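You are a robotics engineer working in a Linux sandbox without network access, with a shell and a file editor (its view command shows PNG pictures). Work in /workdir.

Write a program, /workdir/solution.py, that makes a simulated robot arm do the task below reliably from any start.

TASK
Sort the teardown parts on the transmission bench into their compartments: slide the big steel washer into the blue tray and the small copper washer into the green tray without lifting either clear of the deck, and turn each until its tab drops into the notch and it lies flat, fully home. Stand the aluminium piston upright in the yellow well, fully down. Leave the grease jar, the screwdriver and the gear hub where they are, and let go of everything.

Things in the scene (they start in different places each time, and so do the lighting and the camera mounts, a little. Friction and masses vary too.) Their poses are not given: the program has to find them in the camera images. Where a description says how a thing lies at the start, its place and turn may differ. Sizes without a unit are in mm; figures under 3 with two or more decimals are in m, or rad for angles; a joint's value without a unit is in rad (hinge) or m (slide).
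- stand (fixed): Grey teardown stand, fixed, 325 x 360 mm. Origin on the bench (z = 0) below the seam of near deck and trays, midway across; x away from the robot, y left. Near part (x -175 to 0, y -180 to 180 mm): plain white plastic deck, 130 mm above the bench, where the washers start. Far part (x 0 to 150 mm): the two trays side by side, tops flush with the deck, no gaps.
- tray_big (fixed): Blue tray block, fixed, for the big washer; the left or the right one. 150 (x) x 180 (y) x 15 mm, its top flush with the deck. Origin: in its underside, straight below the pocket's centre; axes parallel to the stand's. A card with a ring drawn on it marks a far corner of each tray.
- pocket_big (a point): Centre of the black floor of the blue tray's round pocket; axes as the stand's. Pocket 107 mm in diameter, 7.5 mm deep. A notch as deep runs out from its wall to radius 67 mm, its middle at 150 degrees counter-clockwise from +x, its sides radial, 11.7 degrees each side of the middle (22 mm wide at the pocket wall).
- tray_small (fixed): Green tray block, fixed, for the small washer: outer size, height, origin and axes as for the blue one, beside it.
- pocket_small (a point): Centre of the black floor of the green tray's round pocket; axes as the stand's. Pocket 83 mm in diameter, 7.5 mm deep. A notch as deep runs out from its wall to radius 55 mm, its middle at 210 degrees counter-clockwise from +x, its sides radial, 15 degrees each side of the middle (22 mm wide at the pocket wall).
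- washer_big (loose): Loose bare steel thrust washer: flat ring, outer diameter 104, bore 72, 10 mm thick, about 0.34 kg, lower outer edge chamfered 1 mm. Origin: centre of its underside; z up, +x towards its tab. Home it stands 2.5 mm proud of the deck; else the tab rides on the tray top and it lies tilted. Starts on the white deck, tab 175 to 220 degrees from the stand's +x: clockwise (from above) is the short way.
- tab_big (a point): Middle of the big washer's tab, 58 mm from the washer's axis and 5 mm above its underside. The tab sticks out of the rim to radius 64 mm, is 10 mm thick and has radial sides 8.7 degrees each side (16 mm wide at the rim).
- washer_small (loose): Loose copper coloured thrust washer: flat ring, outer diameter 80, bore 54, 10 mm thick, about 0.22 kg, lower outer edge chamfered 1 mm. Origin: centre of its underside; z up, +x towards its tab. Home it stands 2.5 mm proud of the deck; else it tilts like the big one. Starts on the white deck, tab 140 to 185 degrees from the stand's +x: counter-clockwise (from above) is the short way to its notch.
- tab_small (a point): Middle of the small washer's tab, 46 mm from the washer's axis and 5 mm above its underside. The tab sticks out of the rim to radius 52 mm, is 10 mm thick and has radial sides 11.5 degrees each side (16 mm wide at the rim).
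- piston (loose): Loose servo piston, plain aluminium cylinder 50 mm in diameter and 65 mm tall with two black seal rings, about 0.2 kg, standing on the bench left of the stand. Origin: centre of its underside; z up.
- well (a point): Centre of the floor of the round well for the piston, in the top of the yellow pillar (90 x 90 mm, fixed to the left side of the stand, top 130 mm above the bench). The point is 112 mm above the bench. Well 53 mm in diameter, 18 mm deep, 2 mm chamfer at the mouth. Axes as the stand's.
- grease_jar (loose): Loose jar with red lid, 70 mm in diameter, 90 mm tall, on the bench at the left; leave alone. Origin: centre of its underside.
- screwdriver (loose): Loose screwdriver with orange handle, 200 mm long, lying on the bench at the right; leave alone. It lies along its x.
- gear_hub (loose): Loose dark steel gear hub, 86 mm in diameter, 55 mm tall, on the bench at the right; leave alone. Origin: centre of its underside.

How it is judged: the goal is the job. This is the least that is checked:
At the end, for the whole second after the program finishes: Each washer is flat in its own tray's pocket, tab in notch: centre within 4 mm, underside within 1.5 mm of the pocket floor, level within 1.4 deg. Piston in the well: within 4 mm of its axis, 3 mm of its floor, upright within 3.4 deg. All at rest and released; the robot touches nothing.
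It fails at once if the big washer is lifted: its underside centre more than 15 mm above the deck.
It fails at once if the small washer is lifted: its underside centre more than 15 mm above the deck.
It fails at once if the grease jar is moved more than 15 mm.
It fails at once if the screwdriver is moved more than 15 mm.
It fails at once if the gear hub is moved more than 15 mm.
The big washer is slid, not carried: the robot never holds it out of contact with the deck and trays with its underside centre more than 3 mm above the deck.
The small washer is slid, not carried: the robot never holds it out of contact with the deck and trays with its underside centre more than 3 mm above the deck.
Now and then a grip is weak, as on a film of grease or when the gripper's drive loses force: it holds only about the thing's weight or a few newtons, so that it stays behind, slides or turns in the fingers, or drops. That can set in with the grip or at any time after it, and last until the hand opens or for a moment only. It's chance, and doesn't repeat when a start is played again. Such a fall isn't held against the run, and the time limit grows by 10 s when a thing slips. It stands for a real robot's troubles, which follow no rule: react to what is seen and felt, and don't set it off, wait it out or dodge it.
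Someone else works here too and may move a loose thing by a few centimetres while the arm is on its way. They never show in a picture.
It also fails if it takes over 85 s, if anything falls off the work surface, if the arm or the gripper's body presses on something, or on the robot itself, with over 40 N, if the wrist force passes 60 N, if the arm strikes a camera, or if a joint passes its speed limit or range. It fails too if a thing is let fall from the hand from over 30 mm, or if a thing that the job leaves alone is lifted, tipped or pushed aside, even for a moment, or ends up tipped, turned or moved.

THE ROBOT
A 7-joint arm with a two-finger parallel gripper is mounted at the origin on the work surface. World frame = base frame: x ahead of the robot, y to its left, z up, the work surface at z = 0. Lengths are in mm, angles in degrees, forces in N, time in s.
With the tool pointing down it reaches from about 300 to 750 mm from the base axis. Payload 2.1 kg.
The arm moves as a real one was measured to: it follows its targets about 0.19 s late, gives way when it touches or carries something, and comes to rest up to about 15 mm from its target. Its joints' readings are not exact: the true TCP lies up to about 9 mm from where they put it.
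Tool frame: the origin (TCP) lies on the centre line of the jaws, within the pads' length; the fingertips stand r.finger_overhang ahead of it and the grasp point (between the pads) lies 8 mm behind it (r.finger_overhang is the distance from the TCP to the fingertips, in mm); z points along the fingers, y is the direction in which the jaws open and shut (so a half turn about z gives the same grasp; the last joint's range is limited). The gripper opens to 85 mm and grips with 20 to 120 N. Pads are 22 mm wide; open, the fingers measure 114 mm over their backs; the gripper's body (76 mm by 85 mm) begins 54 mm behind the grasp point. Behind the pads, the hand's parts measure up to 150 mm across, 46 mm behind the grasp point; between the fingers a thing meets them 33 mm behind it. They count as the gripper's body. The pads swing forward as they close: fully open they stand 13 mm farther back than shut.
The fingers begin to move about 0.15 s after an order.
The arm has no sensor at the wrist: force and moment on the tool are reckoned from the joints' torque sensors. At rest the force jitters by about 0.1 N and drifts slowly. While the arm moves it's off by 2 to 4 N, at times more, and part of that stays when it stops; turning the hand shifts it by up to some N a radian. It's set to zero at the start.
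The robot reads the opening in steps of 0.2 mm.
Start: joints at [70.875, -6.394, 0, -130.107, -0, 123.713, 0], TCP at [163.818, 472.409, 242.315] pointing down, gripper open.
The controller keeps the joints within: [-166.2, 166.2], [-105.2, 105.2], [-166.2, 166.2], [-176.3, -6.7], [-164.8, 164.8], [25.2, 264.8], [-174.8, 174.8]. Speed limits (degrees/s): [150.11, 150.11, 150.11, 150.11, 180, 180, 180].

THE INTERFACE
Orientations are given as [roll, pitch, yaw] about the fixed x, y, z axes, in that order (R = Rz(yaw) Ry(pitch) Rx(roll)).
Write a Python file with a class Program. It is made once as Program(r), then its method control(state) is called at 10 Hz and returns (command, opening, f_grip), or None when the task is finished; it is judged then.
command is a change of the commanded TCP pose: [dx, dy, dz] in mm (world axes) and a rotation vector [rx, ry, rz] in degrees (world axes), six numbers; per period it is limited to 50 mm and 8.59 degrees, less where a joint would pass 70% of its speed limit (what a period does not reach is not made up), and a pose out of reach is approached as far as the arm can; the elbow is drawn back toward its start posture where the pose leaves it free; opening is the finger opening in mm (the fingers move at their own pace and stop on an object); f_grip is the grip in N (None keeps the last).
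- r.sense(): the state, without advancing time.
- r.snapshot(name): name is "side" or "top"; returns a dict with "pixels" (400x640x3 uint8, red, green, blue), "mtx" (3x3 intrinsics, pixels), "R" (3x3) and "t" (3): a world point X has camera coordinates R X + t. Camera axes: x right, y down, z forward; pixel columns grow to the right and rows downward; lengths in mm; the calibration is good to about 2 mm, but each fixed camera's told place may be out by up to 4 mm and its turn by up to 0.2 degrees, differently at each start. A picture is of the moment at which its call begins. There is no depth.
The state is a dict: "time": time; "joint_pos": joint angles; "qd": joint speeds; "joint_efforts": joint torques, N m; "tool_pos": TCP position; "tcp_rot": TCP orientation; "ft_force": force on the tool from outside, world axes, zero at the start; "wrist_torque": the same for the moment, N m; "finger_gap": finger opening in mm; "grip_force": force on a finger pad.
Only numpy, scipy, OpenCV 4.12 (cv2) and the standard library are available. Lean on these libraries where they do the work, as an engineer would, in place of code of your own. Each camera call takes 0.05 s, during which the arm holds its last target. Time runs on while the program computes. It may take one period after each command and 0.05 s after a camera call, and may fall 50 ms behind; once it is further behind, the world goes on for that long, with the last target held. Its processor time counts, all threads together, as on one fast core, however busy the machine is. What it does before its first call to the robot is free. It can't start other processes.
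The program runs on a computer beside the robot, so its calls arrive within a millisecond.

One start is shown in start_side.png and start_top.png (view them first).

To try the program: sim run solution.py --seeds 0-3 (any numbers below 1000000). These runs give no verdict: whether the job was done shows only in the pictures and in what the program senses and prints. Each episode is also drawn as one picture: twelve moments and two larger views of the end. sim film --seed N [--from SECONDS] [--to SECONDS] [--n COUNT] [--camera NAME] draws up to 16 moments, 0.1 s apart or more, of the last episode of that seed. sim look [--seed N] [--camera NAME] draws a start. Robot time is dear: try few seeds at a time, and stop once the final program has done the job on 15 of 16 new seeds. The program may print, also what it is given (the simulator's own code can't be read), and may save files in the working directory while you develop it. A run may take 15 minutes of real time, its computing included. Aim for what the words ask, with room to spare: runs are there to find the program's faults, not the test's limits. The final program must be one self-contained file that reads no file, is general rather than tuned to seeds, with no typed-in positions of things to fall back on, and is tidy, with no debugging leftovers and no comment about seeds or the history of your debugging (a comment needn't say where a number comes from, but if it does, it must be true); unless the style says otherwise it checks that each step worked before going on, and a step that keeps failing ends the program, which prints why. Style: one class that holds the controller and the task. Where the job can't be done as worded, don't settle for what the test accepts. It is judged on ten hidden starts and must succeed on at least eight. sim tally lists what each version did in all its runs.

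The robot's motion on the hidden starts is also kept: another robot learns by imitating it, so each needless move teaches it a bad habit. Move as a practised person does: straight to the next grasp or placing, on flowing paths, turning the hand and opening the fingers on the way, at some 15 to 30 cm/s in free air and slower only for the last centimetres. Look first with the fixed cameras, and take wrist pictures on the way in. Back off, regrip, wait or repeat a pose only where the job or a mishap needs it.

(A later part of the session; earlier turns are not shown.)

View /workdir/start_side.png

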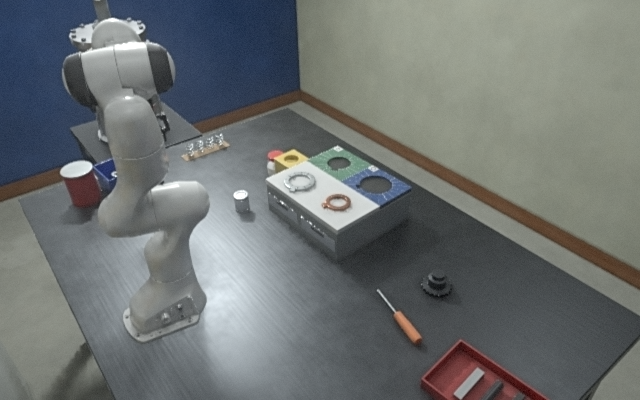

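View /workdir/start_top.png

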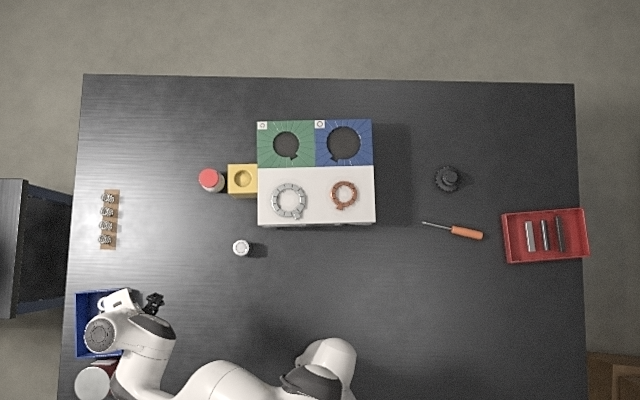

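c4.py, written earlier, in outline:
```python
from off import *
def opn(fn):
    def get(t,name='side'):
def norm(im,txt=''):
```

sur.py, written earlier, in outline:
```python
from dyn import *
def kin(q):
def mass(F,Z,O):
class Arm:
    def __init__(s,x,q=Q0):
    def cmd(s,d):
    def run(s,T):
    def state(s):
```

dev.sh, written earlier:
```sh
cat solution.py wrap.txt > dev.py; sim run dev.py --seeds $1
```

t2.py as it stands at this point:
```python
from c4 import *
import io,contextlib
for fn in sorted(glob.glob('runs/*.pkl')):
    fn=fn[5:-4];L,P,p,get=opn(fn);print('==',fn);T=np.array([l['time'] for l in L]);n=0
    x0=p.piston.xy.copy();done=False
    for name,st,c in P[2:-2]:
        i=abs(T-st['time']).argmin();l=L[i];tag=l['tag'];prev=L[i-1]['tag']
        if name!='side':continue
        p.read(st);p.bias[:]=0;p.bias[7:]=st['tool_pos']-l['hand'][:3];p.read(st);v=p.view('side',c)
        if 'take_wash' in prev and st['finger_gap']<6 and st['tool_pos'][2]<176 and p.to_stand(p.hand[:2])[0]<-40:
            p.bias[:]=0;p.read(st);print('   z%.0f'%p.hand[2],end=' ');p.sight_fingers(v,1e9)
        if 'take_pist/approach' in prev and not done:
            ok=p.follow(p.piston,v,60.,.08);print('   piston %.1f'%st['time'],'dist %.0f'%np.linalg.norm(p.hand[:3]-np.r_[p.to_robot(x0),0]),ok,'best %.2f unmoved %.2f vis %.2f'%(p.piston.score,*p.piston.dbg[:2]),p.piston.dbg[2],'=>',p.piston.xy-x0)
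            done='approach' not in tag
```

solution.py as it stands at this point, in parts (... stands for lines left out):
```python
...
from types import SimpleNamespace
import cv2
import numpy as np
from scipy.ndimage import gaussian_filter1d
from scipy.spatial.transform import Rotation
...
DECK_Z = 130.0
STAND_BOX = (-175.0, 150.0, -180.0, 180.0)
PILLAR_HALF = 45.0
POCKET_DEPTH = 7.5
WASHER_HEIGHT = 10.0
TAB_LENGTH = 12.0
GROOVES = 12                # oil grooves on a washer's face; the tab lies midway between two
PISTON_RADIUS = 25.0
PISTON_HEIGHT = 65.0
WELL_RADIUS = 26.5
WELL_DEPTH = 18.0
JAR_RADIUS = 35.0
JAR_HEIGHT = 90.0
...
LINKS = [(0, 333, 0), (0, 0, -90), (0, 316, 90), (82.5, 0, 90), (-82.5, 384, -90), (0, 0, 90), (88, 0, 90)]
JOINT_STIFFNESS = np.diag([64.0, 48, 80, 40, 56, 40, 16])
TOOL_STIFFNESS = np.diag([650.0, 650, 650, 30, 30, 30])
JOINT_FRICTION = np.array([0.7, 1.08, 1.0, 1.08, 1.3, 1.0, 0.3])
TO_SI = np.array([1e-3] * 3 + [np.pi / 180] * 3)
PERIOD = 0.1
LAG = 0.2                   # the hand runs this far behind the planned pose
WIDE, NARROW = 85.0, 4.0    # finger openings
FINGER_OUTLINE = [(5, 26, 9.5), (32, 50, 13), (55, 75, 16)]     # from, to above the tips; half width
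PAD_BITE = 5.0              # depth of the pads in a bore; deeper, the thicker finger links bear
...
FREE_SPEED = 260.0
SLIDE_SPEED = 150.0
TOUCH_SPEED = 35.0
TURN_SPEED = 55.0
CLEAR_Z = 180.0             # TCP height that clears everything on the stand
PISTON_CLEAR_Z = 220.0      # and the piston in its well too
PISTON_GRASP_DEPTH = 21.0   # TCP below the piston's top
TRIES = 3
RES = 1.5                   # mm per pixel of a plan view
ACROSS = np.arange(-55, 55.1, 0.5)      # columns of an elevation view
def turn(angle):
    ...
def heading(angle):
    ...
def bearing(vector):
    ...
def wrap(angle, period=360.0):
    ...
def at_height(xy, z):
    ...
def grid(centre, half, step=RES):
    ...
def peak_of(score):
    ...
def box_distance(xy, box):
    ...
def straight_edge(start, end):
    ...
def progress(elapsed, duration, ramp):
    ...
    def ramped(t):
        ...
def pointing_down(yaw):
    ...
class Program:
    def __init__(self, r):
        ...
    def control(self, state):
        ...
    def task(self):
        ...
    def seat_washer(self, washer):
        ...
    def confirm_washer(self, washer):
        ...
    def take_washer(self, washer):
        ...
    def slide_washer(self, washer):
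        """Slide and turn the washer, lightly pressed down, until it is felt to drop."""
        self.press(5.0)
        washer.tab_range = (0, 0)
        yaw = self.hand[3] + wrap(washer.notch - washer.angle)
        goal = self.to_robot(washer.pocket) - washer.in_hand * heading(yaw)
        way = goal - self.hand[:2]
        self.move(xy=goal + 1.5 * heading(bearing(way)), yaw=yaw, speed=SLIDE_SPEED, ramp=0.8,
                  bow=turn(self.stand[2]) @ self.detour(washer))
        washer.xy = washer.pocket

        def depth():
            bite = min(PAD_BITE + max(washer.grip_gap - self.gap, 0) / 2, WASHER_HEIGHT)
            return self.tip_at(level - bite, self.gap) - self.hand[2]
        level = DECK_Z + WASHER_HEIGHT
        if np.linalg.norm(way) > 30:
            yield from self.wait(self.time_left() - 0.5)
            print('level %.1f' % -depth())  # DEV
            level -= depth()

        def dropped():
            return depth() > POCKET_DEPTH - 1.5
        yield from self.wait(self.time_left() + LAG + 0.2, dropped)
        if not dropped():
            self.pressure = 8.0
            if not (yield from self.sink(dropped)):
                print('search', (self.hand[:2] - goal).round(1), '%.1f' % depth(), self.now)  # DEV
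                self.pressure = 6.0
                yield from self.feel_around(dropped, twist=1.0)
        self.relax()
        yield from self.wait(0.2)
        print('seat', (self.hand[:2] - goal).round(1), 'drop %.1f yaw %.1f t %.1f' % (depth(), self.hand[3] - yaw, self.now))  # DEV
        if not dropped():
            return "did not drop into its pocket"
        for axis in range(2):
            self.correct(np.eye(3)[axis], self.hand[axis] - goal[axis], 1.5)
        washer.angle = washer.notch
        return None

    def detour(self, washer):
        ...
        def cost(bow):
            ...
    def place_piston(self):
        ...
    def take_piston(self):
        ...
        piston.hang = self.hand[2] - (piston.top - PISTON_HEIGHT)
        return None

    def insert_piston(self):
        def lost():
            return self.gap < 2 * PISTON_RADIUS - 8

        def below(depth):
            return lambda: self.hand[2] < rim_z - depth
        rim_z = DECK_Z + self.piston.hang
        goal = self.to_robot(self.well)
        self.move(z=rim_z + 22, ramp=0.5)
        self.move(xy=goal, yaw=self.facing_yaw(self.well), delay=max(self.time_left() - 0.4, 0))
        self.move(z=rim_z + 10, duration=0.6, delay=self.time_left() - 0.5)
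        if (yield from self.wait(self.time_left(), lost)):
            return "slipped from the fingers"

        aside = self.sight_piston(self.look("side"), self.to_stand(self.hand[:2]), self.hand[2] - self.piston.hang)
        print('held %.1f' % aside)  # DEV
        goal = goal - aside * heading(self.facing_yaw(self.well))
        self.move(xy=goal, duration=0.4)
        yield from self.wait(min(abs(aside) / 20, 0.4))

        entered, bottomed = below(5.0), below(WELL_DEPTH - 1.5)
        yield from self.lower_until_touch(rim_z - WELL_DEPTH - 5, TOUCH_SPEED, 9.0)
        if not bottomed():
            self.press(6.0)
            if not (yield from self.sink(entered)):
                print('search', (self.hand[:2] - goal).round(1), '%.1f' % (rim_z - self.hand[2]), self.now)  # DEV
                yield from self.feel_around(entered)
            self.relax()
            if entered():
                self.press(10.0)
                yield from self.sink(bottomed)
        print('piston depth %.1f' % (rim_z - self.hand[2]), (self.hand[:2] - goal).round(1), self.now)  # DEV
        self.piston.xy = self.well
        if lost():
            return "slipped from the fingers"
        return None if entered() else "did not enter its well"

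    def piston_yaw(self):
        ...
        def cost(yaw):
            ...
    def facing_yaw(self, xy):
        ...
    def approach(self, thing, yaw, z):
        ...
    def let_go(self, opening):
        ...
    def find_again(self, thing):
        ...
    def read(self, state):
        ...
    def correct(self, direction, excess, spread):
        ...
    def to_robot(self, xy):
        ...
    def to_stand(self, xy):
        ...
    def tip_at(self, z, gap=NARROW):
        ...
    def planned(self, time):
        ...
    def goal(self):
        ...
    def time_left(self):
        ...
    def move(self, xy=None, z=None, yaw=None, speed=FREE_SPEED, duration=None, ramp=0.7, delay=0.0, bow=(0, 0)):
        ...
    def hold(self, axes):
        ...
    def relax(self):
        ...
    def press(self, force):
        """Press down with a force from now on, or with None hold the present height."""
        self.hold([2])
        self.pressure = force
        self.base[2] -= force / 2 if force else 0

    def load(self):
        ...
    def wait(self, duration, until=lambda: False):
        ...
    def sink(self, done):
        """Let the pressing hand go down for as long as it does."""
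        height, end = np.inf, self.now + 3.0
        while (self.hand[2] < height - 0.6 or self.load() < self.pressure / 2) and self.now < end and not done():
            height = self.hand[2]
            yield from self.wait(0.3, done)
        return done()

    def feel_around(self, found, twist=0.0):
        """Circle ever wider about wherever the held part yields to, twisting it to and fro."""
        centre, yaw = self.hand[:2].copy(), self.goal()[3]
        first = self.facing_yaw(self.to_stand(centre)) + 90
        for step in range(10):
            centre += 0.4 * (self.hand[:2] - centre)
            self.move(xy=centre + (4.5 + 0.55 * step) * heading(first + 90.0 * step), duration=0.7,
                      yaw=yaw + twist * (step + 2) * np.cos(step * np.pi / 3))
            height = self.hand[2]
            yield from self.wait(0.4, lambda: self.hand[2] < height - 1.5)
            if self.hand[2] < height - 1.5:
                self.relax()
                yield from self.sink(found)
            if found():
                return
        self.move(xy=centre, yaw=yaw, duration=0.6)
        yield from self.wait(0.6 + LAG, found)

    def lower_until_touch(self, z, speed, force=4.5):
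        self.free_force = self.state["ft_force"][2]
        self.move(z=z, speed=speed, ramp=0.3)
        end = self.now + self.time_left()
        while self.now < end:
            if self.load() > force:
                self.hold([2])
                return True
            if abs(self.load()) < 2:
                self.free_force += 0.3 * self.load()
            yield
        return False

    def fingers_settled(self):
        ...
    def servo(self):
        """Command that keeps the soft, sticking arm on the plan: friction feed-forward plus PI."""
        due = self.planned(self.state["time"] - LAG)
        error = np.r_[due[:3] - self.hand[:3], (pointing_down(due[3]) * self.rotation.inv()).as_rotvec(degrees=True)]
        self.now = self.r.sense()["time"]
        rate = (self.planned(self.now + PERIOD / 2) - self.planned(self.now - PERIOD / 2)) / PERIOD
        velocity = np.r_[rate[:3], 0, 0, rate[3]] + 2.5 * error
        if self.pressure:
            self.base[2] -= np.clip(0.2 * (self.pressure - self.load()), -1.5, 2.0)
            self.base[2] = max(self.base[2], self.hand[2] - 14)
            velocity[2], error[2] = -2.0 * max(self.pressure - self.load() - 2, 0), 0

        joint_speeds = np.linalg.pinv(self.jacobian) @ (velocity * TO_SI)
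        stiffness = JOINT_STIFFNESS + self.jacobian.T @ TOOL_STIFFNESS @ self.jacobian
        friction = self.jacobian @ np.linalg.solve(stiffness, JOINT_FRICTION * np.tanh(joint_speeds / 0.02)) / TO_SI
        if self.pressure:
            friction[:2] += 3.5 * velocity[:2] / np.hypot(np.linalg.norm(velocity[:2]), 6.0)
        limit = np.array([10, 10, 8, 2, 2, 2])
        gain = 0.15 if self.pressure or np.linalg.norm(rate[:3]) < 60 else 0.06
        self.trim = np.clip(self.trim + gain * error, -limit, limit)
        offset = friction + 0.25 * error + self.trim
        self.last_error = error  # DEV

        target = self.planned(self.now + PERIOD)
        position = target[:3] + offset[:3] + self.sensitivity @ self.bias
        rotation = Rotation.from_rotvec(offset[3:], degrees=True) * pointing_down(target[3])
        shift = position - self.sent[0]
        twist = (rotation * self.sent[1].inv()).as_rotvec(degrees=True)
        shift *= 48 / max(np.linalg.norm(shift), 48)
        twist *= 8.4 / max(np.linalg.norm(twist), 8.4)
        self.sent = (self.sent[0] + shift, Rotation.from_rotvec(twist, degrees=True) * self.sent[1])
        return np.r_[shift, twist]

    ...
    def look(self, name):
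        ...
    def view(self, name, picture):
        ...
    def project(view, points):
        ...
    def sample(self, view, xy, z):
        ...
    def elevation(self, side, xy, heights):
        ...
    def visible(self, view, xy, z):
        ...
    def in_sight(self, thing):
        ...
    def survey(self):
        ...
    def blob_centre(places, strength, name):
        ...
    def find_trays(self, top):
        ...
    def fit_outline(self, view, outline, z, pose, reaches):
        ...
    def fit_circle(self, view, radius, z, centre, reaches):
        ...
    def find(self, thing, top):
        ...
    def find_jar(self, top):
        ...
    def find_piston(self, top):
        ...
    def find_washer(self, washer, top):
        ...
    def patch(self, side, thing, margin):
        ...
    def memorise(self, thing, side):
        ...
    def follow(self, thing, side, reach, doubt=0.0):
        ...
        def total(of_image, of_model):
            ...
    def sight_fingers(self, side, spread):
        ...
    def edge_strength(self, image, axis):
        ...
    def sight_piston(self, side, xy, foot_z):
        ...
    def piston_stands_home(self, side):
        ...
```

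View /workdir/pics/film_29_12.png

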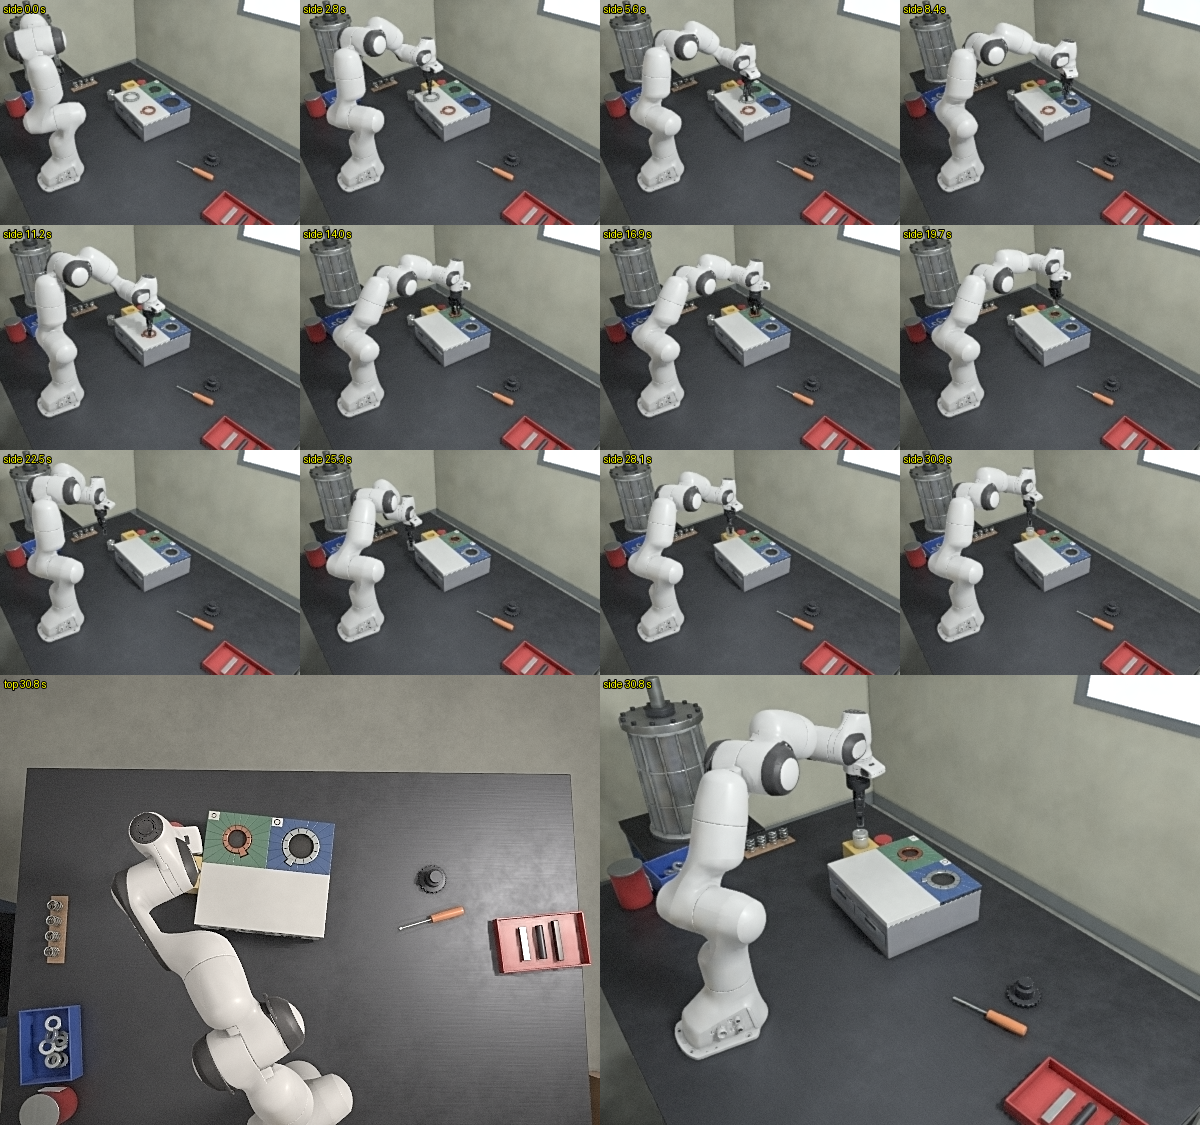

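```bash
cd /workdir && cat > sl.py <<'E'
from c4 import *
import sys
for fn in sys.argv[1:]:
    L,P=pickle.load(open('runs/%s.pkl'%fn,'rb'));print(fn)
    idx=[i for i,l in enumerate(L) if 'slide_was/wait' in l['tag'] and l['push']]
    runs=np.split(np.array(idx),np.flatnonzero(np.diff(idx)>1)+1)
    for r in runs:
        if len(r)<10:continue
        for i in list(r[2::3]):
            l=L[i];print('  %.1f'%l['time'],l['hand'],'e',l['err'][:2],'trim',l['trim'][:3],'sent-tool',l['sent']-l['tool_pos'],'F',l['ft_force'])
        print()
E
python3 sl.py 6105_993 6211_-962 5621_-600
```

```text
6105_993
  4.5 [521.1 202.9 140.6 -32.7] e [-0.4 -2.4] trim [0.5 0.3 2.5] sent-tool [  9.0 -12.0  -1.8] F [-2.3  3.9  4.2]
  4.8 [525.8 195.9 140.7 -34.0] e [-0.4 -1.2] trim [ 0.4 -0.7  2.5] sent-tool [ 23.6 -29.1  -4.0] F [-2.9  3.1  2.4]
  5.1 [545.7 169.3 140.7 -39.5] e [-1.4  1.4] trim [-0.2 -0.2  2.5] sent-tool [ 30.4 -36.2  -5.6] F [-2.4  4.3  2.3]
  5.4 [570.8 137.3 141.2 -47.3] e [ 1.1 -1.5] trim [-0.3 -0.3  2.5] sent-tool [ 33.6 -40.5  -7.5] F [-3.8  4.9  3.5]
  5.7 [599.7 102.2 141.6 -55.7] e [ 0.1 -1.6] trim [-0.2 -1.0  2.5] sent-tool [ 32.4 -41.5  -9.0] F [-3.1  5.2  3.5]
  6.0 [627.6  66.7 141.7 -64.1] e [ 0.2 -1.3] trim [-0.2 -1.7  2.5] sent-tool [ 31.9 -41.3  -9.3] F [-2.0  5.1  5.1]
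  6.3 [654.2  32.1 141.8 -72.1] e [ 1.0 -1.3] trim [ 0.1 -2.2  2.5] sent-tool [ 23.9 -30.2  -9.7] F [-2.3  4.6  4.7]
  6.6 [670.8   8.4 140.9 -77.7] e [ 2.5 -0.5] trim [ 1.1 -2.7  2.5] sent-tool [ 14.2 -10.4  -9.7] F [-2.4  4.8  7.7]
  6.9 [676.5   3.0 134.1 -79.2] e [0.0 0.0] trim [0.0 0.0 2.5] sent-tool [-1.3 -0.0 -1.2] F [-3.3  3.3 10.2]

  10.8 [515.3  15.7 143.3 -36.9] e [ 0.7 -0.1] trim [ 2.5 -1.5  3.6] sent-tool [14.0  6.8 -2.4] F [-3.6  0.3  4.7]
  11.1 [522.9  22.3 143.4 -35.4] e [-1.4 -1.6] trim [ 2.3 -1.9  3.6] sent-tool [27.7 20.7 -4.2] F [-1.6  0.3  2.0]
  11.4 [544.6  41.3 143.5 -30.4] e [-0.7  0.3] trim [ 1.6 -2.2  3.6] sent-tool [37.9 32.0 -5.9] F [-2.4 -0.4  3.0]
  11.7 [574.1  70.8 143.8 -23.3] e [2.2 1.1] trim [ 2.1 -1.8  3.6] sent-tool [42.5 33.8 -7.4] F [-3.5 -0.3  4.3]
  12.0 [609.0 102.1 144.3 -15.9] e [0.2 0.5] trim [ 2.3 -1.7  3.6] sent-tool [40.1 33.1 -8.7] F [-2.3 -1.2  4.3]
  12.3 [640.8 131.4 144.4  -8.5] e [1.2 1.9] trim [ 2.7 -1.0  3.6] sent-tool [40.2 34.4 -9.7] F [-2.4 -0.8  4.8]
  12.6 [672.0 161.0 144.4  -1.6] e [1.6 1.8] trim [ 3.4 -0.2  3.6] sent-tool [ 28.1  22.8 -10.1] F [-3.7 -0.0  5.7]
  12.9 [692.5 177.8 144.5   2.3] e [-0.5  2.1] trim [3.6 0.7 3.6] sent-tool [ 8.3  9.4 -9.6] F [-4.3  0.1  7.4]
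  13.2 [696.4 180.0 144.5   3.1] e [-1.4  2.7] trim [3.0 1.9 3.6] sent-tool [-1.2  7.8 -8.4] F [-4.4 -0.2  6.7]

6211_-962
  5.1 [539.5   6.9 140.2 -36.4] e [-1.0 -1.2] trim [ 0.3 -0.3  2.5] sent-tool [12.2 -3.6 -1.7] F [-1.9  2.3  5.5]
  5.4 [546.5   4.4 140.2 -39.5] e [-0.6  0.2] trim [-0.1 -0.5  2.5] sent-tool [35.4 -4.6 -3.7] F [-3.4  2.4  2.8]
  5.7 [575.0  -2.1 140.0 -48.9] e [1.3 2.3] trim [0.2 0.4 2.5] sent-tool [51.6 -2.8 -5.9] F [-2.7  1.5  1.5]
  6.0 [617.3  -4.5 140.9 -62.6] e [ 2.8 -1.7] trim [1.7 0.2 2.5] sent-tool [55.4 -8.3 -6.5] F [-4.0  3.2  5.0]
  6.3 [662.8 -11.1 141.0 -77.1] e [ 1.7 -1.5] trim [ 2.5 -0.6  2.5] sent-tool [44.3 -7.5 -7.9] F [-4.1  2.8  4.1]
  6.6 [696.6 -17.7 140.8 -87.8] e [2.1 0.2] trim [ 3.5 -0.8  2.5] sent-tool [22.3 -2.3 -7.9] F [-3.3  3.2  6.5]
  6.9 [709.8 -20.5 140.6 -91.9] e [-0.4  1.4] trim [ 3.7 -0.2  2.5] sent-tool [ 1.9  3.7 -7.4] F [-2.6  2.5  6.3]

  12.4 [ 517.7 -165.7  143.3  -40.7] e [ 0.7 -1.1] trim [ 0.9 -1.3  3.3] sent-tool [14.7 -5.7 -2.2] F [-2.0  2.7  4.8]
  12.7 [ 526.8 -167.5  143.5  -39.3] e [-0.9 -0.7] trim [ 0.9 -1.7  3.3] sent-tool [35.5 -9.1 -4.3] F [-2.8  2.0  2.4]
  13.0 [ 556.1 -172.1  143.6  -34.7] e [-0.1 -1.4] trim [ 0.4 -2.1  3.3] sent-tool [ 49.4 -13.3  -6.3] F [-3.3  2.4  3.0]
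  13.3 [ 598.4 -180.1  143.9  -27.9] e [ 1.2 -1.0] trim [ 1.0 -2.7  3.3] sent-tool [ 51.9 -13.5  -7.8] F [-4.0  1.7  4.5]
  13.6 [ 641.4 -188.2  144.4  -21.2] e [ 2.2 -0.6] trim [ 1.7 -3.1  3.3] sent-tool [ 41.6 -11.1  -8.5] F [-3.6  1.6  4.5]
  13.9 [ 674.2 -195.1  144.4  -16.4] e [1.4 0.7] trim [ 2.6 -3.0  3.3] sent-tool [18.3 -4.6 -8.6] F [-4.0  2.0  6.6]
  14.2 [ 685.7 -196.6  136.4  -14.8] e [-0.3  0.4] trim [-0.1  0.1  3.3] sent-tool [-1.7  1.5 -1.0] F [-2.4  2.7  2.4]

5621_-600
  4.7 [487.2  50.1 140.4 -33.9] e [-0.7 -0.5] trim [0.4 0.6 2.5] sent-tool [  8.6 -10.5  -3.5] F [1.5 2.3 1.6]
  5.0 [491.7  43.7 140.4 -34.8] e [-0.9 -0.3] trim [0.2 0.4 2.5] sent-tool [ 20.6 -29.1  -5.0] F [-0.5  3.6  2.9]
  5.3 [508.5  18.2 140.4 -38.4] e [-0.5 -0.2] trim [-0.2  0.4  2.5] sent-tool [ 28.6 -40.2  -6.5] F [-0.1  4.4  3.1]
  5.6 [531.7 -15.7 140.9 -43.6] e [ 1.3 -2.9] trim [ 0.3 -0.6  2.5] sent-tool [ 31.6 -45.3  -7.7] F [-1.4  4.2  5.8]
  5.9 [558.3 -53.8 141.3 -49.7] e [ 0.1 -2.0] trim [ 0.3 -1.5  2.5] sent-tool [ 30.0 -45.2  -8.9] F [-0.1  5.5  4.3]
  6.2 [582.9 -91.1 141.4 -55.5] e [ 0.8 -1.8] trim [ 0.6 -2.4  2.5] sent-tool [ 30.4 -44.9  -9.4] F [-1.9  5.9  4.8]
  6.5 [ 607.1 -127.8  141.4  -61.2] e [ 1.3 -1.4] trim [ 1.1 -3.1  2.5] sent-tool [ 22.6 -32.0  -9.8] F [-1.0  3.9  5.8]
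  6.8 [ 622.4 -152.3  140.7  -64.9] e [1.8 0.1] trim [ 1.9 -3.3  2.5] sent-tool [ 12.8 -10.5  -9.8] F [-0.0  3.8  6.5]
  7.1 [ 627.5 -157.8  133.9  -65.8] e [0.0 0.0] trim [0.0 0.0 2.5] sent-tool [-0.5  0.1 -5.1] F [1.3 0.3 0.5]

  10.9 [ 463.2 -145.2  143.4  -38.2] e [ 0.8 -0.5] trim [ 2.3 -2.1  3.4] sent-tool [15.0  5.2 -3.5] F [-2.0  0.7  3.9]
  11.2 [ 470.1 -140.0  143.5  -36.0] e [-0.6 -0.5] trim [ 2.4 -2.2  3.4] sent-tool [29.7 21.4 -4.5] F [-0.8 -0.5  2.2]
  11.5 [ 493.4 -121.7  143.5  -28.8] e [-1.4  1.9] trim [ 1.8 -1.9  3.4] sent-tool [37.9 33.9 -6.0] F [-1.4 -1.9  3.9]
  11.8 [524.0 -90.8 143.8 -18.2] e [0.7 1.0] trim [ 1.7 -1.2  3.4] sent-tool [40.7 33.4 -7.8] F [-2.2 -0.7  2.1]
  12.1 [558.5 -59.7 144.2  -7.1] e [-0.7  0.4] trim [ 1.5 -1.0  3.4] sent-tool [38.8 32.9 -8.7] F [-2.2 -2.3  4.9]
  12.4 [590.2 -30.7 144.3   3.9] e [0.8 1.8] trim [ 1.7 -0.4  3.4] sent-tool [39.5 34.3 -9.3] F [-1.6 -3.7  5.1]
  12.7 [621.9  -0.7 144.4  14.2] e [1.0 1.2] trim [2.1 0.3 3.4] sent-tool [27.5 22.6 -9.5] F [-2.6 -1.5  5.6]
  13.0 [642.1  15.9 144.4  20.3] e [0.1 2.4] trim [2.4 1.2 3.4] sent-tool [ 9.1 10.4 -8.6] F [-3.4 -2.1  6.9]
  13.3 [645.6  18.1 144.4  21.8] e [-0.0  3.3] trim [2.3 2.6 3.4] sent-tool [ 2.2 10.1 -7.6] F [-4.8 -1.7  7.2]
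```

```bash
cd /workdir && cat > ff2.py <<'E'
from sur import *
import glob,solution as S
from scipy.interpolate import CubicSpline
rows=[]
for n,fn in enumerate(sorted(glob.glob('runs/*.pkl'))):
    L,P=pickle.load(open(fn,'rb'));T=np.array([l['time'] for l in L]);X=np.array([np.r_[l['tool_pos'],l['tcp_rot'][2]] for l in L])
    f=CubicSpline(T,X)
    ok=np.array([l['push']!=0 and 'slide' in l['tag'] or '_was/feel' in l['tag'] for l in L])
    for i in range(2,len(L)-7):
        if not ok[i:i+5].all() or abs(X[i+4,2]-X[i,2])>1:continue
        t=T[i+1]-.1;v=(f(t+.3)-f(t+.2))/.1
        if np.linalg.norm(v[:2])<6:continue
        a=(f(t+.45)-2*f(t+.3)+f(t+.15))/.0225;l=L[i];F,p,J,Z,O=kin(np.radians(l['joint_pos']));Pi=np.linalg.pinv(J)
        six=lambda v:np.r_[v[:3]/1e3,0,0,np.radians(v[3])]
        C=1e3*(J@np.linalg.inv(S.JOINT_STIFFNESS+J.T@S.TOOL_STIFFNESS@J))[:2];qd=Pi@six(v)
        rows.append(dict(y=(l['sent']-f(t+.3)[:3])[:2],C=C,qd=qd,v=v,a=a,J=J,CC=C@J[:3].T,load=L[i+3]['load'],n=n,big=l['finger_gap']>43,u=v[:2]/np.linalg.norm(v[:2]),dz=(l['sent']-f(t+.3)[:3])[2]))
print(len(rows));Y=np.concatenate([r['y'] for r in rows]);sp=np.repeat([np.linalg.norm(r['v'][:2]) for r in rows],2)
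fr=lambda r,e=.02:np.tanh(r['qd']/e)
e=Y-np.concatenate([r['C']@(S.JOINT_FRICTION*fr(r))+3.5*r['u'] for r in rows]);print('now',e.reshape(-1,2).std(0),e.reshape(-1,2).mean(0),e[sp<50].std(),(sp<50).sum())
Fe=dict(f=lambda r:(r['C']@(S.JOINT_FRICTION*fr(r)))[:,None],fs=lambda r:(r['C']@(S.JOINT_FRICTION*fr(r,.008)))[:,None],u=lambda r:r['u'][:,None],cu=lambda r:(r['CC'][:,:2]@r['u'])[:,None],cl=lambda r:(r['CC'][:,:2]@r['u'])[:,None]*r['load'],z=lambda r:r['CC'][:,2:],c=lambda r:np.eye(2),v=lambda r:r['v'][:2,None],a=lambda r:r['a'][:2,None],b=lambda r:(r['C']@r['qd'])[:,None])
for ks in('f u','f cu','fs cu','fs cu z','fs cu z v','fs cu z v a','f cu z v a','fs cu cl z v a','fs cu z v a b','fs cu z v a b c'):
    A=np.vstack([np.hstack([Fe[k](r) for k in ks.split()]) for r in rows]);x=np.linalg.lstsq(A,Y,rcond=None)[0];e=Y-A@x;print(ks,e.reshape(-1,2).std(0),e[sp<50].std().round(2),x.round(3).tolist())
print(rows[-1]['CC'])
E
python3 ff2.py
```

```text
520
now [2.82 3.06] [ 1.89 -0.54] 4.359795083108231 252
f u [2.8  2.99] 4.47 [1.496, 4.359]
f cu [2.91 3.01] 4.44 [1.937, 3.066]
fs cu [2.92 3.06] 4.49 [1.831, 3.251]
fs cu z [2.92 2.94] 4.44 [1.111, 3.57, 8.522]
fs cu z v [2.74 2.91] 4.38 [0.963, 2.059, 7.124, 0.022]
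fs cu z v a [2.61 2.85] 4.35 [1.079, 2.484, 7.318, 0.015, -0.007]
f cu z v a [2.6  2.85] 4.34 [1.18, 2.46, 6.772, 0.014, -0.007]
fs cu cl z v a [2.6  2.85] 4.36 [1.087, 2.022, 0.105, 7.264, 0.016, -0.006]
fs cu z v a b [2.52 2.87] 4.36 [0.794, 3.002, 6.373, 0.011, -0.006, 1.181]
fs cu z v a b c [2.55 2.81] 4.31 [0.841, 3.117, 16.053, 0.012, -0.006, 1.01, -2.238, -0.298]
[[ 0.94  0.12  0.17]
 [ 0.12  1.29 -0.05]]
```

```bash
cd /workdir && cat > sl2.py <<'E'
from c4 import *
for fn in sorted(glob.glob('runs/*.pkl')):
    fn=fn[5:-4];L,P,p,get=opn(fn)
    idx=[i for i,l in enumerate(L) if l['push'] and ('slide' in l['tag'] or '_was/feel' in l['tag'])]
    for r in np.split(np.array(idx),np.flatnonzero(np.diff(idx)>1)+1):
        a,b=L[r[0]],L[r[-1]];way=b['hand'][:2]-a['hand'][:2]
        if np.linalg.norm(way)<50:continue
        w=p.washers[int(a['finger_gap']<43)];d=way/np.linalg.norm(way);n=np.array([-d[1],d[0]])
        e0=p.to_robot(w.xy)-a['hand'][:2];e0=e0@S.heading(a['hand'][3])*S.heading(b['hand'][3])
        e=b['hand'][:2]+e0-p.to_robot(w.pocket)
        print(fn,w.name[:3],'dir %4.0f'%S.bearing(d),'e',e,'along %.1f cross %.1f'%(e@d,e@n),'drop %.1f'%(a['hand'][2]-b['hand'][2]),'search' if any('feel' in L[i]['tag'] for i in r) else '','turn %.0f gap %.1f %.1f'%(b['hand'][3]-a['hand'][3],a['finger_gap'],b['finger_gap']))
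E
python3 sl2.py
```

```text
5548_602 big dir    9 e [2.1 2.1] along 2.4 cross 1.7 drop 7.2  turn -31 gap 57.3 57.5
5548_602 sma dir    9 e [1.3 0.5] along 1.4 cross 0.3 drop 7.2  turn 36 gap 38.3 38.5
5621_-600 big dir  -56 e [ 1.1 -1.4] along 1.8 cross 0.1 drop 7.6  turn -32 gap 57.8 57.8
5621_-600 sma dir   43 e [1.2 4.2] along 3.7 cross 2.3 drop 7.5 search turn 62 gap 38.7 38.9
5687_-729 big dir   42 e [3.0 1.6] along 3.3 cross -0.9 drop 1.7 search turn -64 gap 57.5 57.8
5687_-729 sma dir  -53 e [ 0.4 -1.5] along 1.5 cross -0.6 drop 7.3  turn 46 gap 38.1 38.5
5776_462 big dir  -57 e [ 1.0 -1.6] along 1.9 cross -0.0 drop 6.8  turn -69 gap 55.9 56.3
5776_462 sma dir   42 e [1.6 1.4] along 2.2 cross -0.0 drop 7.4 search turn 37 gap 37.1 37.5
5792_-1093 big dir   -5 e [2.2 0.3] along 2.2 cross 0.5 drop 3.0 search turn 102 gap 57.8 58.0
5792_-1093 sma dir   -5 e [ 2.0 -0.8] along 2.1 cross -0.6 drop 7.2  turn 42 gap 38.9 39.1
5909_-1437 big dir  -55 e [ 0.8 -3.5] along 3.3 cross -1.3 drop 7.0  turn -64 gap 57.5 57.8
5909_-1437 sma dir   39 e [2.0 2.1] along 2.8 cross 0.4 drop 7.2  turn 69 gap 37.1 37.3
5920_521 big dir  -52 e [ 0.3 -2.3] along 1.9 cross -1.2 drop 6.3  turn -70 gap 57.1 57.5
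5920_521 sma dir   43 e [1.1 1.4] along 1.7 cross 0.2 drop 7.3  turn 61 gap 38.9 39.1
5934_-691 big dir    3 e [ 1.6 -2.2] along 1.5 cross -2.3 drop 6.7  turn -36 gap 56.9 57.1
5934_-691 sma dir    4 e [-0.1  2.9] along 0.2 cross 2.9 drop 7.4 search turn 32 gap 37.7 38.1
5934_-963 big dir   -0 e [ 2.8 -0.8] along 2.8 cross -0.8 drop 7.5  turn -39 gap 57.5 57.8
5934_-963 sma dir    5 e [ 2.0 -0.9] along 1.9 cross -1.1 drop 7.5  turn 57 gap 36.8 37.7
5978_-771 big dir  -57 e [-0.1 -4.6] along 3.8 cross -2.6 drop 6.9  turn -69 gap 57.3 57.5
5978_-771 sma dir   40 e [1.8 0.6] along 1.8 cross -0.7 drop 7.5  turn 54 gap 36.8 37.5
6105_993 big dir  -52 e [ 0.7 -2.0] along 2.0 cross -0.7 drop 7.1  turn -46 gap 57.3 57.5
6105_993 sma dir   43 e [4.4 1.9] along 4.5 cross -1.6 drop 2.2 search turn 39 gap 38.7 38.9
6149_-664 big dir   -0 e [ 1.5 -0.7] along 1.5 cross -0.7 drop 7.4  turn -38 gap 57.5 58.0
6149_-664 sma dir   -0 e [ 2.2 -0.9] along 2.2 cross -0.9 drop 7.1  turn 71 gap 38.9 39.1
6211_-962 big dir   -7 e [3.2 2.8] along 2.9 cross 3.2 drop 7.8 search turn -55 gap 56.5 56.9
6211_-962 sma dir  -10 e [ 2.8 -0.9] along 2.9 cross -0.4 drop 7.2  turn 26 gap 36.2 36.6
```

```bash
cd /workdir && cat > ps.py <<'E'
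from c4 import *
T=[]
for fn in sorted(glob.glob('runs/*.pkl')):
    fn=fn[5:-4];L,P,p,get=opn(fn);Ts=np.array([l['time'] for l in L])
    idx=[i for i,l in enumerate(L) if 'insert_pi' in l['tag'] or 't_pi/feel' in l['tag']]
    for name,st,c in P[2:-2]:
        i=abs(Ts-st['time']).argmin()
        if name=='side' and i in idx and st['finger_gap']>45:
            l=L[i];p.bias[:]=0;p.bias[7:]=l['tool_pos']-l['hand'][:3];p.read(st);v=p.view('side',c);xy=p.to_stand(p.hand[:2])
            a=p.sight_piston(v,xy,p.hand[2]-44)
            h=S.heading(p.facing_yaw(p.well));n=S.heading(p.facing_yaw(p.well)+90)
            end=L[idx[-1]+2];e=end['hand'][:2]-p.to_robot(p.well)
            tch=[L[j] for j in idx if j>i and L[j]['hand'][2]<176][0]['hand'][:2]-p.to_robot(p.well)
            print(fn,'held %.1f'%a,'end lat %.1f los %.1f'%(e@h,e@n),'touch lat %.1f los %.1f'%(tch@h,tch@n),'tilt',S.wrap(st['tcp_rot'][:2]-[180,0]),'search' if any('feel' in L[j]['tag'] for j in idx) else '', 'dur %.1f'%(end['time']-st['time']))
            im=norm(p.elevation(v,xy,p.hand[2]-44+np.arange(-30,110,.5))[::-1],fn[:9])
            for s in(-25,25):x=int(110+2*(a+s));im[100:220:4,x]=(255,0,0)
            T.append(im)
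T+=[0*T[0]]*(-len(T)%6)
cv2.imwrite('pics/a.png',np.vstack([np.hstack(T[i:i+6]) for i in range(0,len(T),6)])[...,::-1])
E
python3 ps.py
```

View /workdir/pics/a.png

```text
5548_602 held -3.0 end lat 1.5 los 1.1 touch lat -0.1 los -0.1 tilt [-0.1  0.1] search dur 3.1
5621_-600 held -3.5 end lat 3.2 los 0.3 touch lat 3.2 los 0.3 tilt [-0.3  0.1]  dur 1.6
5687_-729 held -3.0 end lat 2.3 los 0.5 touch lat 2.1 los 1.1 tilt [-0.2 -0.0]  dur 1.5
5776_462 held -3.5 end lat 3.1 los 1.2 touch lat 1.9 los -1.0 tilt [-0.1 -0.3] search dur 3.2
5909_-1437 held -2.0 end lat 2.0 los 2.3 touch lat 1.3 los 0.2 tilt [-0.2  0.1] search dur 2.9
5920_521 held 8.0 end lat -9.4 los 1.0 touch lat -9.8 los -0.1 tilt [-0.3  0.1]  dur 1.8
5934_-963 held -2.5 end lat 3.4 los 0.6 touch lat 1.8 los -0.1 tilt [-0.2  0.1] search dur 6.2
5978_-771 held -2.0 end lat 0.7 los -0.5 touch lat 0.4 los -0.9 tilt [-0.3  0.1] search dur 2.8
6105_993 held -2.0 end lat 2.2 los 1.0 touch lat 0.7 los 1.3 tilt [-0.4  0.1]  dur 1.4
6149_-664 held -1.5 end lat 1.1 los 1.0 touch lat 1.3 los 0.7 tilt [-0.5  0.3]  dur 1.5
6211_-962 held -2.0 end lat 3.6 los 2.8 touch lat 0.6 los 0.9 tilt [-0.3  0.2] search dur 4.2
```

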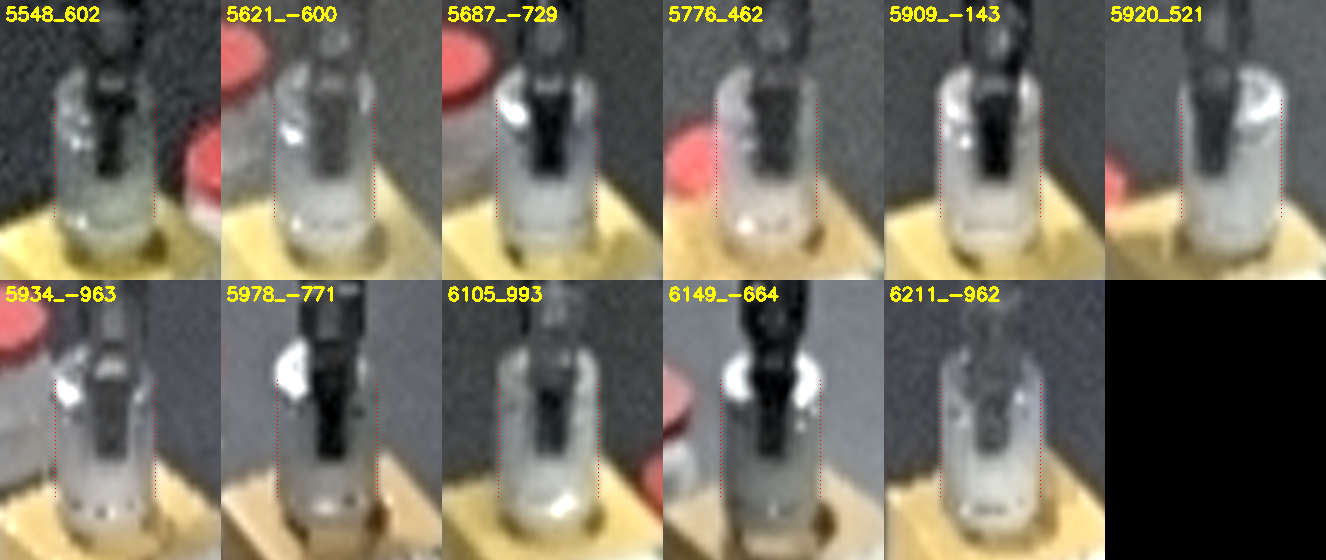

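```bash
cd /workdir && cp solution.py sol_v6.py && python3 - <<'E'
s=open('solution.py').read()
def rep(a,b):
    global s
    assert s.count(a)==1,a
    s=s.replace(a,b)
def between(a,b,new):
    global s
    i=s.index(a);j=s.index(b,i);s=s[:i]+new+s[j:]
between("        self.move(xy=goal + 1.5 * heading","        washer.xy = washer.pocket",'''        self.move(xy=goal - heading(bearing(way)), yaw=yaw, speed=SLIDE_SPEED, ramp=0.8,
                  bow=turn(self.stand[2]) @ self.detour(washer))
        # The last millimetres are slow and aim past the centre, where the pocket's wall stops the washer.
        self.move(xy=goal + 4 * heading(bearing(way)), duration=0.7, delay=max(self.time_left() - 0.3, 0))
''')
rep("self.time_left() - 0.5)\n            print('level","self.time_left() - 0.9)\n            print('level")
between("        yield from self.wait(self.time_left() + LAG + 0.2, dropped)","        self.relax()\n        yield from self.wait(0.2)\n        print('seat'",'''        if not (yield from self.wait(self.time_left() + 0.1, lambda: depth() > 2)):
            print('search', (self.hand[:2] - goal).round(1), '%.1f' % depth(), self.now)  # DEV
        yield from self.feel_around(depth, dropped, goal + heading(bearing(way)), bearing(way) + 90, twist=1.0)
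''')
between("        entered, bottomed = below","        print('piston depth",'''        yield from self.lower_until_touch(rim_z - WELL_DEPTH - 5, TOUCH_SPEED, 7.0)
        if depth() < WELL_DEPTH - 1.5:
            self.press(9.0)
            if not entered():
                aside = self.sight_piston(self.look("side"), self.well, DECK_Z)
                print('search', aside, (self.hand[:2] - goal).round(1), '%.1f' % depth(), self.now)  # DEV
                first = self.facing_yaw(self.well) + 90 + np.clip(45 * aside, -90, 90)
                yield from self.feel_around(depth, entered, self.hand[:2].copy(), first)
            self.relax()
            if entered():
                yield from self.sink(lambda: depth() > WELL_DEPTH - 1.5)
''')
between("        def below(depth):","        rim_z = DECK_Z + self.piston.hang",'''        def depth():
            return rim_z - self.hand[2]

        def entered():
            return depth() > 5
''')
between("    def feel_around","    def lower_until_touch",'''    def feel_around(self, depth, found, centre, first, twist=0.0):
        """Circle ever wider with the pressed part, twisting it; once it dips, let it settle and stay close."""
        yaw, settled_at = self.goal()[3], 0.0
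        for step in range(12):
            if depth() > settled_at + 2:
                self.relax()
                yield from self.sink(found)
                centre, settled_at = self.hand[:2].copy(), depth()
            if found():
                return
            radius = 2.5 if settled_at > 0 else 4.0 + 0.5 * step
            self.move(xy=centre + radius * heading(first + 90.0 * step), duration=0.7,
                      yaw=yaw + twist * step * np.cos(step * np.pi / 3))
            yield from self.wait(0.4, lambda: depth() > settled_at + 2)
        self.move(xy=centre, yaw=yaw, duration=0.6)
        yield from self.wait(0.6 + LAG, found)

''')
rep("self.base[2] -= force / 2 if force else 0","self.base[2] -= force or 0      # the arm yields about a millimetre per newton")
rep("friction[:2] += 3.5 * velocity[:2] / np.hypot(np.linalg.norm(velocity[:2]), 6.0)","friction[:2] += 5.0 * velocity[:2] / np.hypot(np.linalg.norm(velocity[:2]), 6.0)")
open('solution.py','w').write(s)
E
sed -n 222,262p solution.py
```

```text
        if on_deck and self.follow(washer, self.look("side"), 24.0):
            centred = self.gap > washer.grip_gap - 3
            self.correct((*jaw, 0), (self.hand[:2] - self.to_robot(washer.xy)) @ jaw, 1.0 if centred else 2.0)
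            self.calibrated = True
        washer.in_hand = (self.to_robot(washer.xy) - self.hand[:2]) @ heading(self.hand[3])
        print(washer.name, 'offset', (self.sensitivity @ self.bias).round(1), 'gap %.1f' % self.gap, 'e %.1f score %.2f' % (washer.in_hand, washer.score))  # DEV
        return None

    def slide_washer(self, washer):
        """Slide and turn the washer, lightly pressed down, until it is felt to drop."""
        self.press(5.0)
        washer.tab_range = (0, 0)
        yaw = self.hand[3] + wrap(washer.notch - washer.angle)
        goal = self.to_robot(washer.pocket) - washer.in_hand * heading(yaw)
        way = goal - self.hand[:2]
        self.move(xy=goal - heading(bearing(way)), yaw=yaw, speed=SLIDE_SPEED, ramp=0.8,
                  bow=turn(self.stand[2]) @ self.detour(washer))
        # The last millimetres are slow and aim past the centre, where the pocket's wall stops the washer.
        self.move(xy=goal + 4 * heading(bearing(way)), duration=0.7, delay=max(self.time_left() - 0.3, 0))
        washer.xy = washer.pocket

        def depth():
            bite = min(PAD_BITE + max(washer.grip_gap - self.gap, 0) / 2, WASHER_HEIGHT)
            return self.tip_at(level - bite, self.gap) - self.hand[2]
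        level = DECK_Z + WASHER_HEIGHT
        if np.linalg.norm(way) > 30:
            yield from self.wait(self.time_left() - 0.9)
            print('level %.1f' % -depth())  # DEV
            level -= depth()

        def dropped():
            return depth() > POCKET_DEPTH - 1.5
        if not (yield from self.wait(self.time_left() + 0.1, lambda: depth() > 2)):
            print('search', (self.hand[:2] - goal).round(1), '%.1f' % depth(), self.now)  # DEV
        yield from self.feel_around(depth, dropped, goal + heading(bearing(way)), bearing(way) + 90, twist=1.0)
        self.relax()
        yield from self.wait(0.2)
        print('seat', (self.hand[:2] - goal).round(1), 'drop %.1f yaw %.1f t %.1f' % (depth(), self.hand[3] - yaw, self.now))  # DEV
        if not dropped():
            return "did not drop into its pocket"
        for axis in range(2):
```

```bash
cd /workdir && python3 - <<'E'
s=open('solution.py').read()
s=s.replace('''        if not (yield from self.wait(self.time_left() + 0.1, lambda: depth() > 2)):
            print('search', (self.hand[:2] - goal).round(1), '%.1f' % depth(), self.now)  # DEV
''','''        yield from self.wait(self.time_left() + 0.1, dropped)
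        print('arrive', (self.hand[:2] - goal).round(1), '%.1f' % depth(), self.now)  # DEV
''')
s=s.replace('''            if depth() > settled_at + 2:
                self.relax()
                yield from self.sink(found)
                centre, settled_at = self.hand[:2].copy(), depth()
            if found():''','''            if depth() > settled_at + 2:
                self.relax()
                yield from self.sink(found)
                centre, settled_at = self.hand[:2].copy(), depth()
            if found():''')
open('solution.py','w').write(s)
E
bash dev.sh 11-14
```

```text
seed 11: ran (45.25 s)
  peaks (forces smoothed over 0.04 s; joint_speed as a share of its limit): {'wrist_N': 16.21, 'joint_speed': 0.41}
  printed:
    fingers -7.0 0.61 2.95
    fingers 0.5 0.60 4.1
    big washer offset [ 1.8 -7.6 -0.6] gap 57.1 e -1.7 score 0.83
    level 0.9
    arrive [ 3.  -0.8] 2.5 7.3
    seat [2.8 2.4] drop 8.6 yaw 0.0 t 8.5
    fingers 2.0 0.61 11.55
    small washer offset [-0.9 -7.2 -0.7] gap 36.2 e 0.3 score 0.88
    level 1.6
    arrive [ 3.3 -0.5] 7.5 14.15
    seat [ 3.1 -0.6] drop 8.3 yaw -0.0 t 14.3
    big washer seen [-1.4 -0.1] -0.9 True 5.4
    small washer seen [1.3 1.1] -0.8 True 5.2
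    piston gap 48.6 62 [0.4 0.9] True 0.87
    held -1.5
    search -2.5 [-0.5  1.5] 0.2 24.2
    piston depth 0.2 [-3.1  0.2] 29.85
    The piston did not enter its well.
    piston gap 46.2 8 [17.1  9. ] True 1.00
    The piston is not between the fingers.
    piston gap 46.0 2 [3.2 6.1] True 0.85
    The piston is not between the fingers.
    Stopped: the piston is not between the fingers, after 3 tries.
    runs/6211_-962.pkl
seed 12: ran (25.1 s)
  peaks (forces smoothed over 0.04 s; joint_speed as a share of its limit): {'wrist_N': 10.29, 'joint_speed': 0.34}
  printed:
    fingers -9.5 0.67 2.5
    fingers -1.5 0.68 3.65
    big washer offset [ 5.8 -9.4 -0.6] gap 57.3 e 1.6 score 0.86
    level 1.8
    arrive [ 0.6 -1.5] 8.3 7.15
    seat [ 1.2 -1.7] drop 8.2 yaw -0.2 t 7.3
    fingers -0.5 0.70 10.2
    small washer offset [  3.2 -10.4  -0.6] gap 38.7 e 0.2 score 0.95
    level 1.2
    arrive [3.6 0.6] -0.1 13.7
    seat [-1.5  1.4] drop 7.8 yaw 0.5 t 14.8
    big washer seen [-1.  -0.7] -0.3 True 4.5
    small washer seen [-2.1 -0.5] 0.6 True 4.8
    piston gap 48.4 63 [1.2 0.2] True 0.99
    held -3.0
    piston depth 18.0 [0.5 1.1] 22.55
    home? aside 1.5 proud -3.0 score 1.50
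    Done: both washers and the piston are home.
    runs/6105_993.pkl
seed 13: ran (25.45 s)
  peaks (forces smoothed over 0.04 s; joint_speed as a share of its limit): {'wrist_N': 13.4, 'joint_speed': 0.38}; upsets: ['piston was moved 32 mm at 1.1 s']
  printed:
    fingers -4.5 0.68 2.6
    fingers -2.0 0.68 3.65
    big washer offset [ 3.  -5.6 -0.7] gap 57.1 e 2.3 score 0.72
    level 1.3
    arrive [ 0.8 -3.5] 7.7 7.05
    seat [ 1.2 -3.5] drop 8.3 yaw 0.0 t 7.2
    fingers -0.5 0.75 9.15
    fingers 0.5 0.71 10.4
    small washer offset [ 0.8 -6.9 -0.8] gap 38.1 e -0.5 score 0.87
    level 0.7
    arrive [1.5 1.7] 7.7 13.6
    seat [1.4 1.4] drop 8.2 yaw 0.1 t 13.8
    MOVED piston [-15.6 -28.1] 14.8 1.0000001
    big washer seen [ 1.  -0.7] -0.3 True 4.4
    small washer seen [0.  0.7] 1.3 True 3.1
    piston gap 48.6 63 [1.3 0.2] True 0.93
    held -1.0
    search -1.5 [-2.2 -0.2] 0.1 21.95
    piston depth 16.6 [-0.1 -0.2] 22.9
    home? aside 0.5 proud -2.5 score 1.58
    Done: both washers and the piston are home.
    runs/6286_42.pkl
seed 14: ran (26.65 s, 0.05 s of it while the program computed)
  peaks (forces smoothed over 0.04 s; joint_speed as a share of its limit): {'wrist_N': 12.22, 'joint_speed': 0.35}
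  printed:
    fingers -7.0 0.76 3.45
    fingers -1.5 0.75 4.5
    big washer offset [ 1.8 -8.9 -0.6] gap 57.5 e -0.8 score 0.86
    level 0.9
    arrive [0.5 3.3] 7.7 8.1
    seat [0.7 3.1] drop 8.0 yaw 0.0 t 8.3
    fingers -1.0 0.72 11.15
    small washer offset [ 4.1 -7.3 -0.6] gap 38.9 e -0.5 score 0.94
    level 1.6
    arrive [-0.4 -1.7] 7.5 14.35
    seat [-0.1 -1.8] drop 8.2 yaw 0.1 t 14.6
    big washer seen [-1.1  1.9] 0.2 True 4.9
    small washer seen [ 0.2 -0.2] 0.5 True 4.4
    piston gap 48.6 63 [ 1.5 -0.5] True 0.98
    held -4.0
    piston depth 18.3 [-0.3  0.4] 24.1
    home? aside 1.5 proud -3.0 score 1.65
    Done: both washers and the piston are home.
    runs/6050_-898.pkl
seed 11 drawn, picture: /workdir/pics/film_33_11.png
seed 12 drawn, picture: /workdir/pics/film_33_12.png
seed 13 drawn, picture: /workdir/pics/film_33_13.png
seed 14 drawn, picture: /workdir/pics/film_33_14.png
4 run
```

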